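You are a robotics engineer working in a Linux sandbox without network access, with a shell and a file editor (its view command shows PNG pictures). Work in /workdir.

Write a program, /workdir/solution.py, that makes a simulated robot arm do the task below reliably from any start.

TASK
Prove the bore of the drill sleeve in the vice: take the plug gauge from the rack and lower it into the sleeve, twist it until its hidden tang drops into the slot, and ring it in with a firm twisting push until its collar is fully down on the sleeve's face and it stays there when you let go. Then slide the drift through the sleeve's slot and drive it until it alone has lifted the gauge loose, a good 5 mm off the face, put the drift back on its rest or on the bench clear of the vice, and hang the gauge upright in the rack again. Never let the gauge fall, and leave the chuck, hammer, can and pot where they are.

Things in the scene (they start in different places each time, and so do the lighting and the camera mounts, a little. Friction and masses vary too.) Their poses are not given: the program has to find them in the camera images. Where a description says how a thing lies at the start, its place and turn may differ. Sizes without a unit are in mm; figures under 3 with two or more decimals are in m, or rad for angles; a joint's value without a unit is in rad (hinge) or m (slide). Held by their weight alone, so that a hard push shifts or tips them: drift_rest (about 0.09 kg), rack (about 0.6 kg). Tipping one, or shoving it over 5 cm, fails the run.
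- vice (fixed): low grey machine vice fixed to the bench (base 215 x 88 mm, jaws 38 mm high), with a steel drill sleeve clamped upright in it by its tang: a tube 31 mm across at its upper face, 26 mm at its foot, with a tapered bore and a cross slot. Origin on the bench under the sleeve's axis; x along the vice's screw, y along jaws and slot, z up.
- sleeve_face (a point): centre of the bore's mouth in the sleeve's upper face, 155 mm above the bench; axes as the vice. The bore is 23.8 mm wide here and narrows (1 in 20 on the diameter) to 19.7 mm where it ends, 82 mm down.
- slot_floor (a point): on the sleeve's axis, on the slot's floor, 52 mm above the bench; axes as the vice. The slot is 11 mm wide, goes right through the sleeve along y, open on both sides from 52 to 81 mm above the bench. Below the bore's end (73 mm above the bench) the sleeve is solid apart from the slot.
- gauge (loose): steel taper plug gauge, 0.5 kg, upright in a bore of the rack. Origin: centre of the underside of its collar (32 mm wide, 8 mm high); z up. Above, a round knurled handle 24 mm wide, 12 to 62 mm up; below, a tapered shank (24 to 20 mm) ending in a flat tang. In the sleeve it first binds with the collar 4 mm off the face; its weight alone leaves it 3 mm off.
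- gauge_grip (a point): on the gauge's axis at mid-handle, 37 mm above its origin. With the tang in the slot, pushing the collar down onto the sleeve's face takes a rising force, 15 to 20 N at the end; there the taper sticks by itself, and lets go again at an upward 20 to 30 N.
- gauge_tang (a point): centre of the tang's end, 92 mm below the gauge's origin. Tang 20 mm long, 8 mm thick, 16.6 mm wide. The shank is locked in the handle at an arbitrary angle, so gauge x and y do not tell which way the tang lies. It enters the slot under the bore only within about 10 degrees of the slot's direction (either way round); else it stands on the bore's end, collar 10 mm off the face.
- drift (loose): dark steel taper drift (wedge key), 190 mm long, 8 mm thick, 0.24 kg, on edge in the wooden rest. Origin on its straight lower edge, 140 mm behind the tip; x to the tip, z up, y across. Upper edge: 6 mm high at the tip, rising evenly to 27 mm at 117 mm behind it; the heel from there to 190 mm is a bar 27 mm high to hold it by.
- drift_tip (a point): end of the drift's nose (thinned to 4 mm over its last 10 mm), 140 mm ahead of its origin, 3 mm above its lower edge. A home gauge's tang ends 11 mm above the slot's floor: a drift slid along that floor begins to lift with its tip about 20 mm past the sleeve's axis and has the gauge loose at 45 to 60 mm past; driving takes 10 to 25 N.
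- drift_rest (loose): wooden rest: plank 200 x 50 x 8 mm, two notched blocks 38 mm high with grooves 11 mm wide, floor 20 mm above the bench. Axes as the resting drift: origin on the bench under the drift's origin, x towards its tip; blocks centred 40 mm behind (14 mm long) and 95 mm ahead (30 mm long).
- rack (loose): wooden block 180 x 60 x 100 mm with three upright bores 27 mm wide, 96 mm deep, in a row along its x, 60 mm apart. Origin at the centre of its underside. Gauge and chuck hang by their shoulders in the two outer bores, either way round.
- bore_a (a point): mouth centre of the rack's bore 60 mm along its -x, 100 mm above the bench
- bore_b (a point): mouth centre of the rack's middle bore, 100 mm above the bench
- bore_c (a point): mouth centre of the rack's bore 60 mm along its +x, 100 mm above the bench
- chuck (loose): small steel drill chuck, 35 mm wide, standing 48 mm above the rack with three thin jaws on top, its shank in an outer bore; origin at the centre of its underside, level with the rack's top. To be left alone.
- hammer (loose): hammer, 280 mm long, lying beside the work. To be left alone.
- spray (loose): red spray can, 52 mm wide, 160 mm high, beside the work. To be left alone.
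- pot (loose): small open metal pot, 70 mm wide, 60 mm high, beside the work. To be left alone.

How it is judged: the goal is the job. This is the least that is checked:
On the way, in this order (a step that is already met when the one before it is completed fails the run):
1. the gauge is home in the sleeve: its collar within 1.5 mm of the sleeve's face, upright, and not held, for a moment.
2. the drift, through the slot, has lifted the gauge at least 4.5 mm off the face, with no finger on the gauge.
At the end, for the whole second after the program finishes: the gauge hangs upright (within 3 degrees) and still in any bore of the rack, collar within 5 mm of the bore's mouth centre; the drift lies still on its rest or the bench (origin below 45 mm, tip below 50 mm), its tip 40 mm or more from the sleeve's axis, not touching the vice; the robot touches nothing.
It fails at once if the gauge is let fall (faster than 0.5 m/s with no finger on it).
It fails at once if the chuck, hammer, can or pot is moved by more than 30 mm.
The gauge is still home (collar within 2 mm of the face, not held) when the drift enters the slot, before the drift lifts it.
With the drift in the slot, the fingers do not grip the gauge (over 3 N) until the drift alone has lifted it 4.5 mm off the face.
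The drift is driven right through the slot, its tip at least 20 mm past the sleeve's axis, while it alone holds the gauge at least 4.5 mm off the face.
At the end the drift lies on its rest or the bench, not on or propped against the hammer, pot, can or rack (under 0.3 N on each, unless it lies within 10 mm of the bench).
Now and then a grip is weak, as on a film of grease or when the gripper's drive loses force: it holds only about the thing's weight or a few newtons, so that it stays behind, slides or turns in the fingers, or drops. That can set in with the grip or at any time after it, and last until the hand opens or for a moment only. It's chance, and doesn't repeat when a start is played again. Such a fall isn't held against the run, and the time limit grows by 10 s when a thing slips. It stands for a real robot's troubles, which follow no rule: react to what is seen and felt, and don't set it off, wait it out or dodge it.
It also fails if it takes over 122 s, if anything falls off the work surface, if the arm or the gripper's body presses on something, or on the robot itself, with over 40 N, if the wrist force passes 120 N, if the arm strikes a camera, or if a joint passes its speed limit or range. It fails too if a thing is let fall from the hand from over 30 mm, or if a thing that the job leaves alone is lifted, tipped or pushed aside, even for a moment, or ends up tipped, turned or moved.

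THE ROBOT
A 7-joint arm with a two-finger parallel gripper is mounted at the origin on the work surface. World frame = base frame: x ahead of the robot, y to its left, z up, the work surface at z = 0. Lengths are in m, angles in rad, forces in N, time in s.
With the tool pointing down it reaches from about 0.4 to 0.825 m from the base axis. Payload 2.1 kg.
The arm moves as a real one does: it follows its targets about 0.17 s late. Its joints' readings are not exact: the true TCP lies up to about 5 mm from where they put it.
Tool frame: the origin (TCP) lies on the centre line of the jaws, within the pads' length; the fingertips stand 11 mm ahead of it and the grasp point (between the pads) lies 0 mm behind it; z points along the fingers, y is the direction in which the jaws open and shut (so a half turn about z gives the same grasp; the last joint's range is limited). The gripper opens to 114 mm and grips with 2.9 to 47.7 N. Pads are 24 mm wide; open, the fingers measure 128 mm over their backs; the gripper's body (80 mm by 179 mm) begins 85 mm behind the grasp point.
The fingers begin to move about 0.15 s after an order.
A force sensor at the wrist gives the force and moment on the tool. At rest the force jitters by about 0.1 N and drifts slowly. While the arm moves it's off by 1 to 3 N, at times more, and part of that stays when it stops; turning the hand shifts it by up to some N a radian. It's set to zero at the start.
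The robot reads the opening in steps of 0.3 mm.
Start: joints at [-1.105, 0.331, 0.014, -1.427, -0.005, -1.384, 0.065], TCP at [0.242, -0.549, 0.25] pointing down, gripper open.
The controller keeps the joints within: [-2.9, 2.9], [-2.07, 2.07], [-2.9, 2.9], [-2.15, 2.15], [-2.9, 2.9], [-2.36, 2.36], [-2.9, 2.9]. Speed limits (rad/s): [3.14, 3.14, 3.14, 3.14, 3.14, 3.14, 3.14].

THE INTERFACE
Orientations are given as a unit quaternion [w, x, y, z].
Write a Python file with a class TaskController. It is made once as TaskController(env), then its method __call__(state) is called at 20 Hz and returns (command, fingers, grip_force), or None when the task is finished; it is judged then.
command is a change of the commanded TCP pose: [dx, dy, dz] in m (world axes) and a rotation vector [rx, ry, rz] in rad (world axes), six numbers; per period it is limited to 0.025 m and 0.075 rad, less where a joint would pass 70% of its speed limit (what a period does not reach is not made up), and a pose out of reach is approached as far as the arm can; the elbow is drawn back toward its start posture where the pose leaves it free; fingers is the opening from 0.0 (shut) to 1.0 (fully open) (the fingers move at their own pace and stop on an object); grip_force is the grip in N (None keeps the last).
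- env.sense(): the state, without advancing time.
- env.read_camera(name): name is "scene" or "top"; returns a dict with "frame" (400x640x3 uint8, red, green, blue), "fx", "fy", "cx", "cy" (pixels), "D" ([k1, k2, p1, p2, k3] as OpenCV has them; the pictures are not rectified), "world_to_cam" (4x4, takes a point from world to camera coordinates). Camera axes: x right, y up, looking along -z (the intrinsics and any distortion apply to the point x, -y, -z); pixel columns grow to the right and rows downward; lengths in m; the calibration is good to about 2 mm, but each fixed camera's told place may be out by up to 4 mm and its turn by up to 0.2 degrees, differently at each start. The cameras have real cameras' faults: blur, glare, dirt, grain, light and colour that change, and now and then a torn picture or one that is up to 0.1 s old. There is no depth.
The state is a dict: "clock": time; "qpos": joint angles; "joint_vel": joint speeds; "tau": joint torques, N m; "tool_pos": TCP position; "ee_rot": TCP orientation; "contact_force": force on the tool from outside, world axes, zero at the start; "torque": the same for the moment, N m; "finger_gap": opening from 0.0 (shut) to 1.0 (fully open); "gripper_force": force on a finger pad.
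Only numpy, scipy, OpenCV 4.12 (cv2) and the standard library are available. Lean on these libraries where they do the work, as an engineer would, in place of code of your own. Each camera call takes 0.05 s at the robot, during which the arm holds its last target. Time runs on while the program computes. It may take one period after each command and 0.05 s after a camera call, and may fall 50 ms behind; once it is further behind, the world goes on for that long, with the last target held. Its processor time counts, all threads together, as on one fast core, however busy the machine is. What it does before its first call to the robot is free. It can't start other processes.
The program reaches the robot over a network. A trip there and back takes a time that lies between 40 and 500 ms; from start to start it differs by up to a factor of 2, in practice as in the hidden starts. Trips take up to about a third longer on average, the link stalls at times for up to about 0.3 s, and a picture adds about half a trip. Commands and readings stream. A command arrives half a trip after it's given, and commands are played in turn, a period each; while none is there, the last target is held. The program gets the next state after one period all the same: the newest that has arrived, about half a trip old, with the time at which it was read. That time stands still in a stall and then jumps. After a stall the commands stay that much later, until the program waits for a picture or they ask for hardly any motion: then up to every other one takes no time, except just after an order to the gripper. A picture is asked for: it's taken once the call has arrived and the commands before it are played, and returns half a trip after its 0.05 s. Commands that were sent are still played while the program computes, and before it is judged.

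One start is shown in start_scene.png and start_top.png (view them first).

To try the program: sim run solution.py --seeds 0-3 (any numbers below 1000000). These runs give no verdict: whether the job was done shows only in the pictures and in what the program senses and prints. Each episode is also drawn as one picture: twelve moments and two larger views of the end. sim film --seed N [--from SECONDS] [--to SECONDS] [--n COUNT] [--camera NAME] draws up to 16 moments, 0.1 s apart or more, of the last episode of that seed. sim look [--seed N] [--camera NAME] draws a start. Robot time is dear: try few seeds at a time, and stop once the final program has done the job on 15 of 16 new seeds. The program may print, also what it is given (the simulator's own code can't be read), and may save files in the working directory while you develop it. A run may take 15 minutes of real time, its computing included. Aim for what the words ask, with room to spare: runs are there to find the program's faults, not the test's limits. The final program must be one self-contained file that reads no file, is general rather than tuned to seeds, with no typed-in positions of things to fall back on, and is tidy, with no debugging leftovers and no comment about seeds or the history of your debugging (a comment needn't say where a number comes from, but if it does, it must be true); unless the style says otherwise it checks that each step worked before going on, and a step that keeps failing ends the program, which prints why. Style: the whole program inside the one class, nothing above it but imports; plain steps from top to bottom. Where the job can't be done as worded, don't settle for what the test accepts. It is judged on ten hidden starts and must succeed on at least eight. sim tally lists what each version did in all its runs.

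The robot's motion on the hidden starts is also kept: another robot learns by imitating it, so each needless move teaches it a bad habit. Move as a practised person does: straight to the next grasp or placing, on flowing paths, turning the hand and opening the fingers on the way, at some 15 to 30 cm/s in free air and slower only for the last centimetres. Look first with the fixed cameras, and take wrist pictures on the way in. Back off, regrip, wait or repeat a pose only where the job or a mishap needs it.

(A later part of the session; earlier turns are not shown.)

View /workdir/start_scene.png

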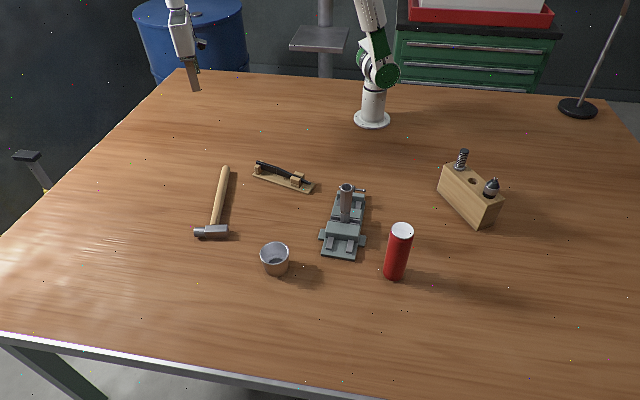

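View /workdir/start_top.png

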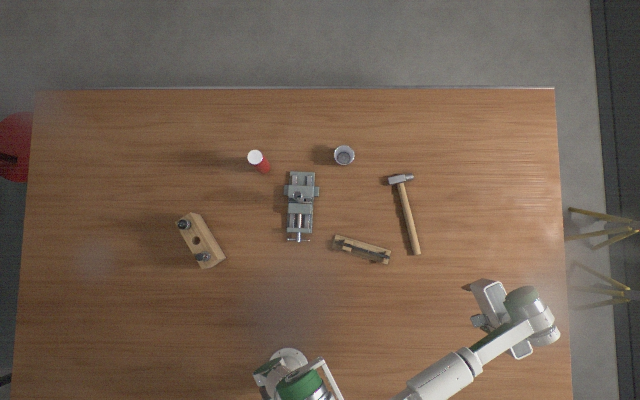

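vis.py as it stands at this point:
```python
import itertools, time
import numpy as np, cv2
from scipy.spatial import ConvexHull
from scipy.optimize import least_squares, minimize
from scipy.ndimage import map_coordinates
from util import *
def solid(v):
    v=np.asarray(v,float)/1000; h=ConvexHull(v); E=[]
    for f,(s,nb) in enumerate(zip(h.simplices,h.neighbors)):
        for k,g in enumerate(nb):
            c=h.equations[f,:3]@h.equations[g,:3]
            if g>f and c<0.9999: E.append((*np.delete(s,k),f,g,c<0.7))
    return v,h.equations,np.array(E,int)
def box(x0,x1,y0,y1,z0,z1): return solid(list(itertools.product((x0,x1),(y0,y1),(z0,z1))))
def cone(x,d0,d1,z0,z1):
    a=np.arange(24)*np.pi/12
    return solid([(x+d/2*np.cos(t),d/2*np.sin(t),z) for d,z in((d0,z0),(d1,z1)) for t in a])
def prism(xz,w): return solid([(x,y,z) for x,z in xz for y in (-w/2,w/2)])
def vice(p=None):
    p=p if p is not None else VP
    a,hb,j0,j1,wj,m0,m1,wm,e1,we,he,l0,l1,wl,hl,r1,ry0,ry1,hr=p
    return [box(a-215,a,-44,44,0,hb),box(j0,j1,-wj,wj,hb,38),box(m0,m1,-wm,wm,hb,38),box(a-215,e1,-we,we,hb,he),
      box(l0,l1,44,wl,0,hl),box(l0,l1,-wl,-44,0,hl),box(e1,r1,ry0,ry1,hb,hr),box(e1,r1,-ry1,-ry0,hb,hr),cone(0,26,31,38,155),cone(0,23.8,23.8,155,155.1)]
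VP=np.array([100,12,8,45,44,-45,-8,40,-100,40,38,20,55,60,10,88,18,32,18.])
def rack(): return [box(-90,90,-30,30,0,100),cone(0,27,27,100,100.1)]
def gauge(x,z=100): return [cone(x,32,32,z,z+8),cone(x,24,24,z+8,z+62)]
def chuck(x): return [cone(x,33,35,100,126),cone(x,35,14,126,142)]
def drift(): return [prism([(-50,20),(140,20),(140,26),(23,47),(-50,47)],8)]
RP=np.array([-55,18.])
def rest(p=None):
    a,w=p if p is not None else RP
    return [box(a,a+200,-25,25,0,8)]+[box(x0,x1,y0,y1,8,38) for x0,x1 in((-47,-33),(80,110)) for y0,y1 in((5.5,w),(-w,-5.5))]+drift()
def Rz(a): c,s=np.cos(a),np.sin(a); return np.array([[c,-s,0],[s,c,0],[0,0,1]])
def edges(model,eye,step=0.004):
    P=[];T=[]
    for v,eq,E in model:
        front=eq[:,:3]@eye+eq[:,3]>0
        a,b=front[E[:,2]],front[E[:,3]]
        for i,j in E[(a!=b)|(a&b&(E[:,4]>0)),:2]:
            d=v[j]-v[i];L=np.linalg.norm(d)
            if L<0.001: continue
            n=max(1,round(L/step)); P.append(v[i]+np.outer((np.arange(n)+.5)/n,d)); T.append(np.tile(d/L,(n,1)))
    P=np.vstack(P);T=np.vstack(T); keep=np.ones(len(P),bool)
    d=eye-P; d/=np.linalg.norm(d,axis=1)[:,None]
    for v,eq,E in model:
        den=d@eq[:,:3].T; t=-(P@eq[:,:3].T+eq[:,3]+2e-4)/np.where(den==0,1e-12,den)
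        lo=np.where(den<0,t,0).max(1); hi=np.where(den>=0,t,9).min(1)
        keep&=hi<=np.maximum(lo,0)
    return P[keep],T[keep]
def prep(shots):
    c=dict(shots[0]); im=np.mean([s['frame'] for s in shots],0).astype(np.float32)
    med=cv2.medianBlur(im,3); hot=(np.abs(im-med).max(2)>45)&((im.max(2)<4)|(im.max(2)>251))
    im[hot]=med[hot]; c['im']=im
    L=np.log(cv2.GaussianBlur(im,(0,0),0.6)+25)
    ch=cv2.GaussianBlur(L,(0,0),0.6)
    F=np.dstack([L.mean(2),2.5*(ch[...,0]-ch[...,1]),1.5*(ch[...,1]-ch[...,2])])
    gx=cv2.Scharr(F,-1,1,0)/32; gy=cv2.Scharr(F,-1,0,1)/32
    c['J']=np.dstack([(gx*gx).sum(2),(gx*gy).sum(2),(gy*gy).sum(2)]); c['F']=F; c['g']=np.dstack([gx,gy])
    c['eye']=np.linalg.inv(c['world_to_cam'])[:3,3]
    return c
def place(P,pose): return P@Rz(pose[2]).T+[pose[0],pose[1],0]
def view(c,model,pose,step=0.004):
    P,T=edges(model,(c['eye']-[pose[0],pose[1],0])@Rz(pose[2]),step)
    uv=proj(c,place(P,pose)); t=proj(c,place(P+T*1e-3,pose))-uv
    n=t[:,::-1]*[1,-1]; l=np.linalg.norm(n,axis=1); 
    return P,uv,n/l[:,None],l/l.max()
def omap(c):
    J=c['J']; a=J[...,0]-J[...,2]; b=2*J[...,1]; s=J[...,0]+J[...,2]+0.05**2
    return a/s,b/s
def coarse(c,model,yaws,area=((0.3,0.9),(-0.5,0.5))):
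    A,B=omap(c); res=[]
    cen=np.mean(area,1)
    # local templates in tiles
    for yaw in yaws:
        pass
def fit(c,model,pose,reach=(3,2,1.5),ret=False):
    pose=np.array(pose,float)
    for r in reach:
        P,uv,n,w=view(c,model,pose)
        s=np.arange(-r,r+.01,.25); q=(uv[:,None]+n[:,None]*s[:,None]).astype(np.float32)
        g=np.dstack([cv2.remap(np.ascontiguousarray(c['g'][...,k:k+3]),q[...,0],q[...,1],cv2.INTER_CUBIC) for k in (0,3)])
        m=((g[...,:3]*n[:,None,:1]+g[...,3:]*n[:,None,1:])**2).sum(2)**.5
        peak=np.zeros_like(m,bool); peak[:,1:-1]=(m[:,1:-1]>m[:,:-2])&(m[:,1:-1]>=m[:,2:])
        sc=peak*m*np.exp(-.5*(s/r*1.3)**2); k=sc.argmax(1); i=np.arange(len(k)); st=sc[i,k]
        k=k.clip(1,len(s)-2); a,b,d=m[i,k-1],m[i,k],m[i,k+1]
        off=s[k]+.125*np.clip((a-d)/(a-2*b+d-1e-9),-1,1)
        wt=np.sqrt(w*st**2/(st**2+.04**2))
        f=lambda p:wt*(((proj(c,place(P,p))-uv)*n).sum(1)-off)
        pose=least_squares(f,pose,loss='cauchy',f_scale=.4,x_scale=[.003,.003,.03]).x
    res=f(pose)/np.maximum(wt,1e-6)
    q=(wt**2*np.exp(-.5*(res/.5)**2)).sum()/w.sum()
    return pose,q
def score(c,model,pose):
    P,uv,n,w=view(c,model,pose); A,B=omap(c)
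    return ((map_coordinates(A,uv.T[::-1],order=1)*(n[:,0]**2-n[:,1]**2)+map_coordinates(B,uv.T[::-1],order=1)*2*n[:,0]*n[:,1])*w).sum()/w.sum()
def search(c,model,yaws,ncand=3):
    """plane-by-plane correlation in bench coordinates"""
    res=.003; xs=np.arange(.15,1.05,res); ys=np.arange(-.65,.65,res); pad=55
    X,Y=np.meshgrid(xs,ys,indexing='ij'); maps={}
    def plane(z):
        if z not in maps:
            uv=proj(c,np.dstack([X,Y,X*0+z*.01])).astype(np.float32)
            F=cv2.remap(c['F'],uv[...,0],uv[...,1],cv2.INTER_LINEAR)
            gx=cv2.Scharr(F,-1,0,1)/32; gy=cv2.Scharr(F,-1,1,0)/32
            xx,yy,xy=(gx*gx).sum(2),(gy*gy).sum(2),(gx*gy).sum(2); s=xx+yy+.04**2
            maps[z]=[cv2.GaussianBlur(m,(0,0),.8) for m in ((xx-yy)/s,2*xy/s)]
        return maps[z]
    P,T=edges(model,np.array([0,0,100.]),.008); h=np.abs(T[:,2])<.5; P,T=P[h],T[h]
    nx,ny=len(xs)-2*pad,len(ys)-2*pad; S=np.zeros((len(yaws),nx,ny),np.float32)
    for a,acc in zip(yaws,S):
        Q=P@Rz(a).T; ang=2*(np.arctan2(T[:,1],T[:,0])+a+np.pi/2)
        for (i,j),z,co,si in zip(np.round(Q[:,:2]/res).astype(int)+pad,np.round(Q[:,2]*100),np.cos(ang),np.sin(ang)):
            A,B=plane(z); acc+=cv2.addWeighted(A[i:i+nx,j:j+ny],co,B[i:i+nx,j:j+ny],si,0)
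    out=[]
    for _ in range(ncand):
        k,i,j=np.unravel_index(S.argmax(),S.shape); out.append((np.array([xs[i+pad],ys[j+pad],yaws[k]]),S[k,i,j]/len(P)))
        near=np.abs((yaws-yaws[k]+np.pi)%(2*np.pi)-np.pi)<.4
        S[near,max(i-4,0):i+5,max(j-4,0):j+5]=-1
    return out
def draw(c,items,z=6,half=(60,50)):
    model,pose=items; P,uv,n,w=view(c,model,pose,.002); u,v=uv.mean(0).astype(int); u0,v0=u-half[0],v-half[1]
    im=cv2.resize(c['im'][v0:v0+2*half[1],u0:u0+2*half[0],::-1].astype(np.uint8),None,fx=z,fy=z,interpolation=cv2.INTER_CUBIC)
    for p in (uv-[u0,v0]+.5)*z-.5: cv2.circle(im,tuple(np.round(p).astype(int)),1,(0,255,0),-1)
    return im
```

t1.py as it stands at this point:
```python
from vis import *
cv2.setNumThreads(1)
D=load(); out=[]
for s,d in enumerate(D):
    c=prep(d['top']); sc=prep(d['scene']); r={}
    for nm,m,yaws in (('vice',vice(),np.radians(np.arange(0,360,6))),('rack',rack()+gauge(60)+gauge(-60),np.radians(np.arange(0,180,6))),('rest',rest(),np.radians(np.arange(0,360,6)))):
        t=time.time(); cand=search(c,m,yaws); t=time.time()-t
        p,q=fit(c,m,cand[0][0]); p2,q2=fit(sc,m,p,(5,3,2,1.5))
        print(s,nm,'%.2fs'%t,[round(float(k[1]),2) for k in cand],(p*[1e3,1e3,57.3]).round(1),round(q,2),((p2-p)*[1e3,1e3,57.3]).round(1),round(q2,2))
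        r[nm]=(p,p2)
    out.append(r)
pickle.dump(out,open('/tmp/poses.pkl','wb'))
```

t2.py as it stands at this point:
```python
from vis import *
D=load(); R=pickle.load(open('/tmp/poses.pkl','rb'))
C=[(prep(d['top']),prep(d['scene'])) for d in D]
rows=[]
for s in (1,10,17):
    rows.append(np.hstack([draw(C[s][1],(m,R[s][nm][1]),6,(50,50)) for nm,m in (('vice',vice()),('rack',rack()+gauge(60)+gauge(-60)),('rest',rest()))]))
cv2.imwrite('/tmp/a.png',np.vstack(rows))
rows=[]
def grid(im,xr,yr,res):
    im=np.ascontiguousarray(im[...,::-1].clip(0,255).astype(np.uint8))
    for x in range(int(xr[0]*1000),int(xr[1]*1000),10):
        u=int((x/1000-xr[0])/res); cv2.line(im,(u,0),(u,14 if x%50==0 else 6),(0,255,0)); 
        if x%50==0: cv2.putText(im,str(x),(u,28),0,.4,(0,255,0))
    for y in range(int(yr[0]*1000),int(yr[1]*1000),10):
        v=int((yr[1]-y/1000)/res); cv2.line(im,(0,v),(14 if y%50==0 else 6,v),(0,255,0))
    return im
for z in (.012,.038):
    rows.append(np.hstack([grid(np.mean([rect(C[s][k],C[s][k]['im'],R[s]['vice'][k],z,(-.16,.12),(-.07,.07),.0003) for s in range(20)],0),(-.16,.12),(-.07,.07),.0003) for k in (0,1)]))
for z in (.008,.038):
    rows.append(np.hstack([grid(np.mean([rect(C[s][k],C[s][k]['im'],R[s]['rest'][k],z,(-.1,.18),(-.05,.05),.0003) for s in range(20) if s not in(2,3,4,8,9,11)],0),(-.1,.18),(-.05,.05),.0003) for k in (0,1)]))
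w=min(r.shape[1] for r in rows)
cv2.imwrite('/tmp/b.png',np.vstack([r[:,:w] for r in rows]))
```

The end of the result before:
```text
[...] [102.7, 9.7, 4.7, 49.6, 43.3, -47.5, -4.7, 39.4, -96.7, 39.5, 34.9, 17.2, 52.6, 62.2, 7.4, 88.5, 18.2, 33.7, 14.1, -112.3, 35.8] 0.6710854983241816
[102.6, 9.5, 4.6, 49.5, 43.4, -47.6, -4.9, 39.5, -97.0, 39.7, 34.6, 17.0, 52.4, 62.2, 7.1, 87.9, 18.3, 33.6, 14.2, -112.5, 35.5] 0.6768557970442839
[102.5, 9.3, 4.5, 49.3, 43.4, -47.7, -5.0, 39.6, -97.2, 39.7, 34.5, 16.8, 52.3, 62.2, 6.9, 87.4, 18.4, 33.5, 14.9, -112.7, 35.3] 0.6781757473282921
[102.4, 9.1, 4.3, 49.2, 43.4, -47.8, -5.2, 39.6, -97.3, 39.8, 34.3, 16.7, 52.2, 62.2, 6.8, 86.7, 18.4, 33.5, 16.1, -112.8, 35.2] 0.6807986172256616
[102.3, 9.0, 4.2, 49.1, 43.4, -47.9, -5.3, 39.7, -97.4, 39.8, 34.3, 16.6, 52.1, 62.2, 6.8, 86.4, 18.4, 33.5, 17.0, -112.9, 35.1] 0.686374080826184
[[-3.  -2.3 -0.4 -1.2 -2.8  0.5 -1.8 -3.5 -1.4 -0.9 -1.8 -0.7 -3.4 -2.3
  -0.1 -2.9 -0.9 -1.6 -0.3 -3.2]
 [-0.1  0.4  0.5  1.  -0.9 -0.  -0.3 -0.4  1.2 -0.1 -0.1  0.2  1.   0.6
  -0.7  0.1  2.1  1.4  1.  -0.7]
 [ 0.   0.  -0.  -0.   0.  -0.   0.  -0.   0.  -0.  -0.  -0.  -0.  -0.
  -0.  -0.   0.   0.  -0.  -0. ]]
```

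```bash
cd /workdir; python3 - <<'E'
import re
s=open('vis.py').read()
a=s.index('def vice(');b=s.index('def rack()')
s=s[:a]+'''def vice():
    return [box(-112.5,102.5,-44,44,0,9),box(4.5,49.5,-43.5,43.5,9,35.5),box(-47.5,-5,-39.5,39.5,9,35.5),box(-112.5,-97,-39.5,39.5,9,34.5),
      box(17,52.5,44,62,0,7),box(17,52.5,-62,-44,0,7),box(-97,87,18.5,33.5,9,16),box(-97,87,-33.5,-18.5,9,16)]+sleeve()
def sleeve(): return [cone(0,26,31,38,155),cone(0,23.8,23.8,155,155.1)]
'''+s[b:]
s=s.replace("near=np.abs((yaws-yaws[k]+np.pi)%(2*np.pi)-np.pi)<.4","near=np.abs((yaws-yaws[k]+np.pi)%(2*np.pi)-np.pi)<.4").replace("max(i-4,0):i+5,max(j-4,0):j+5","max(i-25,0):i+26,max(j-25,0):j+26")
open('vis.py','w').write(s)
E
cat > t4.py <<'E'
from vis import *
cv2.setNumThreads(1)
np.set_printoptions(suppress=True,linewidth=200)
D=load(); out=[]; R=pickle.load(open('/tmp/poses.pkl','rb')); A=[]
for s,d in enumerate(D):
    c=prep(d['top']); sc=prep(d['scene']); r={}
    v=fit(c,vice(),R[s]['vice'][0])[0]; v2=fit(sc,vice(),R[s]['vice'][1])[0]
    sl=fit(sc,sleeve(),v2,(1.5,1.5))[0]; sl0=fit(c,sleeve(),v,(1.5,1.5))[0]
    def best(m,yaws,n):
        z=[fit(c,m,p) for p,_ in search(c,m,yaws,n)]; return max(z,key=lambda k:k[1])
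    rs=best(rest(),np.radians(np.arange(0,360,6)),10)
    pot=best([cone(0,60,70,0,60)],np.array([0.]),6); can=best([cone(0,52,52,0,160)],np.array([0.]),6)
    rel=lambda p:((p[:2]-v[:2])@Rz(v[2])[:2,:2]*1e3).round()
    q=[]
    for k,cam in enumerate((c,sc)):
        p=R[s]['rack'][k]; q.append([fit(cam,rack()+gauge(x)+chuck(-x),p,(1.5,)) for x in(60,-60)])
    sg=(q[0][0][1]+q[1][0][1]>q[0][1][1]+q[1][1][1]); x=60 if sg else -60
    g=[]
    for k,cam in enumerate((c,sc)):
        p=q[k][0 if sg else 1][0]; p0=np.r_[place(np.array([x/1000,0,0]),p)[:2],0]; g+=list((fit(cam,gauge(0),p0,(1.5,1.5))[0]-p0)[:2]*1e3)
    print(s,'sleeve-vice',((sl0-v)[:2]*1e3).round(1),((sl-v2)[:2]*1e3).round(1),'rest',(rs[0]*[1e3,1e3,57.3]).round(),round(rs[1],2),'pot',rel(pot[0]),'can',rel(can[0]),np.round([[a[1] for a in b] for b in q],2).ravel(),np.round(g,1))
    A.append(np.r_[(sl0-v)[:2]*1e3,(sl-v2)[:2]*1e3,g])
print(np.mean(A,0),np.std(A,0))
E
python3 t4.py
```

```text
0 sleeve-vice [-0.1  0.5] [ 0.6 -0. ] rest [ 636. -312.   97.] 0.7 pot [ 351. -166.] can [252. 113.] [0.62 0.54 0.58 0.51] [-0.9 -1.2 -0.6 -0. ]
1 sleeve-vice [ 0.1 -0.5] [ 1.5 -0.3] rest [ 502. -268.   92.] 0.75 pot [  -4. -174.] can [120. 150.] [0.7  0.61 0.66 0.56] [-0.1 -1.4  1.2 -0.4]
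2 sleeve-vice [-0.3  0.3] [1.5 0.1] rest [ 443. -346.   55.] 0.66 pot [ 141. -117.] can [ 46. 114.] [0.6  0.53 0.59 0.51] [-0.5 -1.2  1.6 -1. ]
3 sleeve-vice [-0.5  2.5] [1.5 0.5] rest [ 570. -374.   80.] 0.71 pot [ 195. -237.] can [168.  95.] [0.58 0.67 0.58 0.66] [-0.2 -1.1  1.6 -0.3]
4 sleeve-vice [0.  0.9] [0.7 0.5] rest [ 640. -187.   88.] 0.58 pot [ 327. -194.] can [166. 103.] [0.6  0.72 0.45 0.55] [-0.8 -0.7  0.8  0.3]
5 sleeve-vice [0.2 0.2] [1.  0.7] rest [ 473. -275.   70.] 0.74 pot [  45. -181.] can [ 35. 120.] [0.58 0.67 0.59 0.63] [ 0.3 -1.3  2.5 -0.4]
6 sleeve-vice [-0.4  0.7] [-0.   0.3] rest [ 630. -255.   93.] 0.7 pot [ 220. -141.] can [157. 155.] [0.6  0.68 0.57 0.59] [-0.4 -1.   2.6 -0.5]
7 sleeve-vice [-1.3  0.4] [ 1.2 -0.1] rest [ 458. -227.   95.] 0.74 pot [ 165. -238.] can [140.  87.] [0.56 0.66 0.56 0.64] [-0.6 -1.5  1.1 -0.6]
8 sleeve-vice [-0.9  1.1] [1.2 0.3] rest [ 549. -221.   88.] 0.69 pot [ 179. -241.] can [197. -80.] [0.57 0.65 0.5  0.58] [-0.8 -0.5  0.3  0.4]
9 sleeve-vice [0.  0.5] [ 1.3 -0.2] rest [ 610. -310.  105.] 0.73 pot [  38. -170.] can [ 95. 106.] [0.6  0.51 0.54 0.47] [ 0.1 -0.8  1.1 -1. ]
10 sleeve-vice [-0.2 -0.5] [1.5 0.4] rest [ 416. -355.   95.] 0.77 pot [ 153. -137.] can [ 55. 168.] [0.56 0.66 0.6  0.66] [ 0.1 -1.5  1.9 -0.8]
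11 sleeve-vice [-1.1  0. ] [1.5 0.2] rest [ 426. -354.   58.] 0.61 pot [ 107. -194.] can [ 24. 125.] [0.53 0.61 0.55 0.61] [-0.  -1.3  2.3 -0.9]
12 sleeve-vice [ 0.8 -0.1] [2.1 0.3] rest [ 561. -259.   85.] 0.72 pot [ 213. -241.] can [161.  98.] [0.57 0.63 0.57 0.62] [ 1.3 -0.7  5.8 -1.4]
13 sleeve-vice [-0.3 -0.3] [ 1.3 -0. ] rest [ 507. -139.   92.] 0.71 pot [ 162. -287.] can [107.  81.] [0.54 0.64 0.53 0.62] [-0.8 -1.9  0.9 -0.1]
14 sleeve-vice [ 0.6 -0.2] [ 1.  -0.3] rest [ 500. -373.   83.] 0.74 pot [  62. -266.] can [208.  52.] [0.65 0.54 0.63 0.58] [ 0.1 -1.4  1.6 -1.4]
15 sleeve-vice [0.4 1.1] [2.4 0.1] rest [ 624. -327.   90.] 0.68 pot [ 152. -247.] can [ 17. 116.] [0.62 0.69 0.56 0.58] [ 0.4 -1.2  3.4 -0.9]
16 sleeve-vice [1.4 1.2] [1.8 0.2] rest [ 536. -236.  114.] 0.71 pot [ 209. -178.] can [174.  96.] [0.64 0.58 0.54 0.46] [ 0.  -1.4  0.9 -0.4]
17 sleeve-vice [0.  0.1] [1.6 0.8] rest [ 448. -246.   96.] 0.73 pot [  50. -205.] can [ 33. 114.] [0.62 0.56 0.59 0.52] [-0.5 -1.3  3.  -1. ]
18 sleeve-vice [-0.9  1.1] [1.9 0.3] rest [ 476. -331.   76.] 0.76 pot [254. -43.] can [233. 264.] [0.69 0.57 0.63 0.62] [ 0.3 -1.3  3.4 -1. ]
19 sleeve-vice [0.  0.8] [1.7 0.4] rest [ 555. -268.   92.] 0.7 pot [ 273. -167.] can [250. 115.] [0.55 0.62 0.6  0.65] [-0.5 -2.2  1.1 -0.3]
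[-0.11687682  0.49785607  1.36441405  0.21430896 -0.1654106  -1.23685619  1.8423493  -0.59489967] [0.63941936 0.70771025 0.53067872 0.29912921 0.53117409 0.38803533 1.35061857 0.49665201]
```

```bash
cd /workdir; sed -i 's/box(-112.5,102.5,-44,44,0,9),box(4.5,49.5,-43.5,43.5,9,35.5),box(-47.5,-5,-39.5,39.5,9,35.5),box(-112.5,-97,-39.5,39.5,9,34.5)/box(-112.5,102.5,-44,44,0,10.5),box(4.5,49.5,-43.5,43.5,10,37),box(-47.5,-5,-39.5,39.5,10,37),box(-112.5,-97,-39.5,39.5,10,36)/; s/box(17,52.5,44,62,0,7),box(17,52.5,-62,-44,0,7),box(-97,87,18.5,33.5,9,16),box(-97,87,-33.5,-18.5,9,16)/box(17,52.5,44,62,0,8.5),box(17,52.5,-62,-44,0,8.5),box(-97,87,18.5,33.5,10,17.5),box(-97,87,-33.5,-18.5,10,17.5)/' vis.py
cat > e1.py <<'E'
import numpy as np, pickle, time
from scipy.spatial.transform import Rotation as Ro
class TaskController:
    def __init__(self, env):
        self.env=env; self.g=self.run(); self.log=[]; self.pics=[]; self.f=1.;self.gf=30
    def __call__(self,s):
        self.s=s
        if not self.log: self.p=s['tool_pos'].copy(); self.R=Ro.from_quat(s['ee_rot'],scalar_first=True)
        self.log.append((dict(s),self.p.copy(),self.R.as_quat(),self.f))
        c=next(self.g,None)
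        if c is None: pickle.dump((self.log,self.pics),open('/workdir/e1.pkl','wb'))
        return c
    def cmd(self,p,yaw):
        R=Ro.from_euler('xz',[np.pi,yaw]); d=np.r_[p-self.p,(R*self.R.inv()).as_rotvec()]; self.p=np.array(p);self.R=R;self.yaw=yaw
        return d,self.f,self.gf
    def go(self,p,yaw,T):
        p0=self.p.copy();y0=self.yaw
        for t in np.linspace(0,1,int(T*20)+1)[1:]:
            u=t**3*(10-15*t+6*t*t); yield self.cmd(p0+(np.array(p)-p0)*u,y0+(yaw-y0)*u)
    def wait(self,T):
        for _ in range(int(T*20)): yield self.cmd(self.p,self.yaw)
    def pic(self):
        self.pics.append(({n:self.env.read_camera(n) for n in('scene','top')},self.env.sense()))
    def run(self):
        self.yaw=self.R.as_euler('xyz')[2]
        # seed 7 development poses
        rk=np.array([.5523,.2988]);a=np.radians(-1.6);G=rk-.06*np.array([np.cos(a),np.sin(a)]); S=np.array([.572,.0416])
        y=np.radians(88)
        self.f=.5
        yield from self.go([.55,-.1,.28],0,3)
        yield from self.go([*G,.22],y,3)
        yield from self.wait(1); self.pic()
        yield from self.go([*G,.137],y,1.5)
        yield from self.wait(1); self.pic()
        self.f=0
        yield from self.wait(1.5)
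        yield from self.go([*G,.30],y,1.5)
        yield from self.go([*S,.30],y,2)
        yield from self.wait(1.5); self.pic()
        f0=self.s['contact_force']
        while self.s['contact_force'][2]-f0[2]<8 and self.p[2]>.17:
            yield self.cmd(self.p-[0,0,.0004 if self.p[2]>.255 or self.p[2]<.212 else .001],y)
        yield from self.wait(1.5); self.pic()
        if self.p[2]<.22:
            for i in range(70): yield self.cmd(self.p,self.yaw-.045)
            yield from self.wait(1)
            while self.s['contact_force'][2]-f0[2]<35 and self.p[2]>.165:
                yield self.cmd(self.p-[0,0,.0003],self.yaw)
            yield from self.wait(1.5); self.pic()
            for d in ([1,0,0],[-1,0,0],[0,1,0],[0,-1,0]):
                yield from self.go(self.p+.002*np.array(d),self.yaw,.3); yield from self.wait(.8)
E
sim run e1.py --seeds 7; ls pics
cat > pl.py <<'E'
import numpy as np,cv2
def plot(t,rows,fn,marks=(),W=1800,H=190):
    ims=[]
    for name,Y in rows:
        Y=np.asarray(Y,float).reshape(len(t),-1); im=np.full((H,W,3),255,np.uint8); lo,hi=np.nanmin(Y),np.nanmax(Y)+1e-9
        fx=lambda x:(60+(x-t[0])/(t[-1]-t[0])*(W-70)); fy=lambda y:H-10-(y-lo)/(hi-lo)*(H-20)
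        for v in np.linspace(lo,hi,6): cv2.line(im,(60,int(fy(v))),(W,int(fy(v))),(225,)*3);cv2.putText(im,'%.4g'%v,(0,int(fy(v))+4),0,.4,(0,0,0))
        for v in np.arange(np.ceil(t[0]),t[-1]): cv2.line(im,(int(fx(v)),0),(int(fx(v)),H),(225,)*3);cv2.putText(im,'%d'%v,(int(fx(v)),H-1),0,.35,(0,0,0))
        for k in range(Y.shape[1]): cv2.polylines(im,[np.stack([fx(t),fy(Y[:,k])],1).astype(np.int32)],False,[(0,0,255),(0,160,0),(255,0,0),(0,0,0)][k%4],1,cv2.LINE_AA)
        cv2.putText(im,name,(70,14),0,.5,(0,0,0)); ims.append(im)
    cv2.imwrite(fn,np.vstack(ims))
E
python3 -c "
from pl import *;import pickle
from scipy.spatial.transform import Rotation as Ro
L,P=pickle.load(open('e1.pkl','rb'));g=lambda k:np.array([l[0][k] for l in L]);t=np.arange(len(L))*.05;c=np.array([l[1] for l in L])
plot(t,[('z',np.c_[g('tool_pos')[:,2],c[:,2]]),('err',((g('tool_pos')-c)*1e3).clip(-6,6)),('F',g('contact_force')),('M',g('torque')),('gap',(g('finger_gap')*114).clip(0,60)),('gf',g('gripper_force')),('yaw',np.unwrap(Ro.from_quat(g('ee_rot'),scalar_first=True).as_euler('xyz')[:,2])),('lag',g('clock')-t)],'/tmp/a.png')
ims=[np.hstack([p[0]['scene']['frame'][20:300,250:560],p[0]['top']['frame'][100:380,100:410]])[...,::-1] for p in P]
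ims+=[ims[0]*0]*(6-len(ims))
cv2.imwrite('/tmp/b.png',cv2.resize(np.vstack([np.hstack(ims[i:i+2]) for i in(0,2,4)]),None,fx=1.6,fy=1.6,interpolation=cv2.INTER_CUBIC))
"
```

View /tmp/a.png

View /tmp/b.png

```text
seed 7: ran (45.68 s, 0.16 s of it while the program computed)
  peaks (forces smoothed over 0.04 s; joint_speed as a share of its limit): {'wrist_N': 33.67, 'joint_speed': 0.57}
seed 7 drawn, picture: /workdir/pics/film_21_7.png
1 run
film_21_7.png
look_1.png
look_2.png
look_3.png
```

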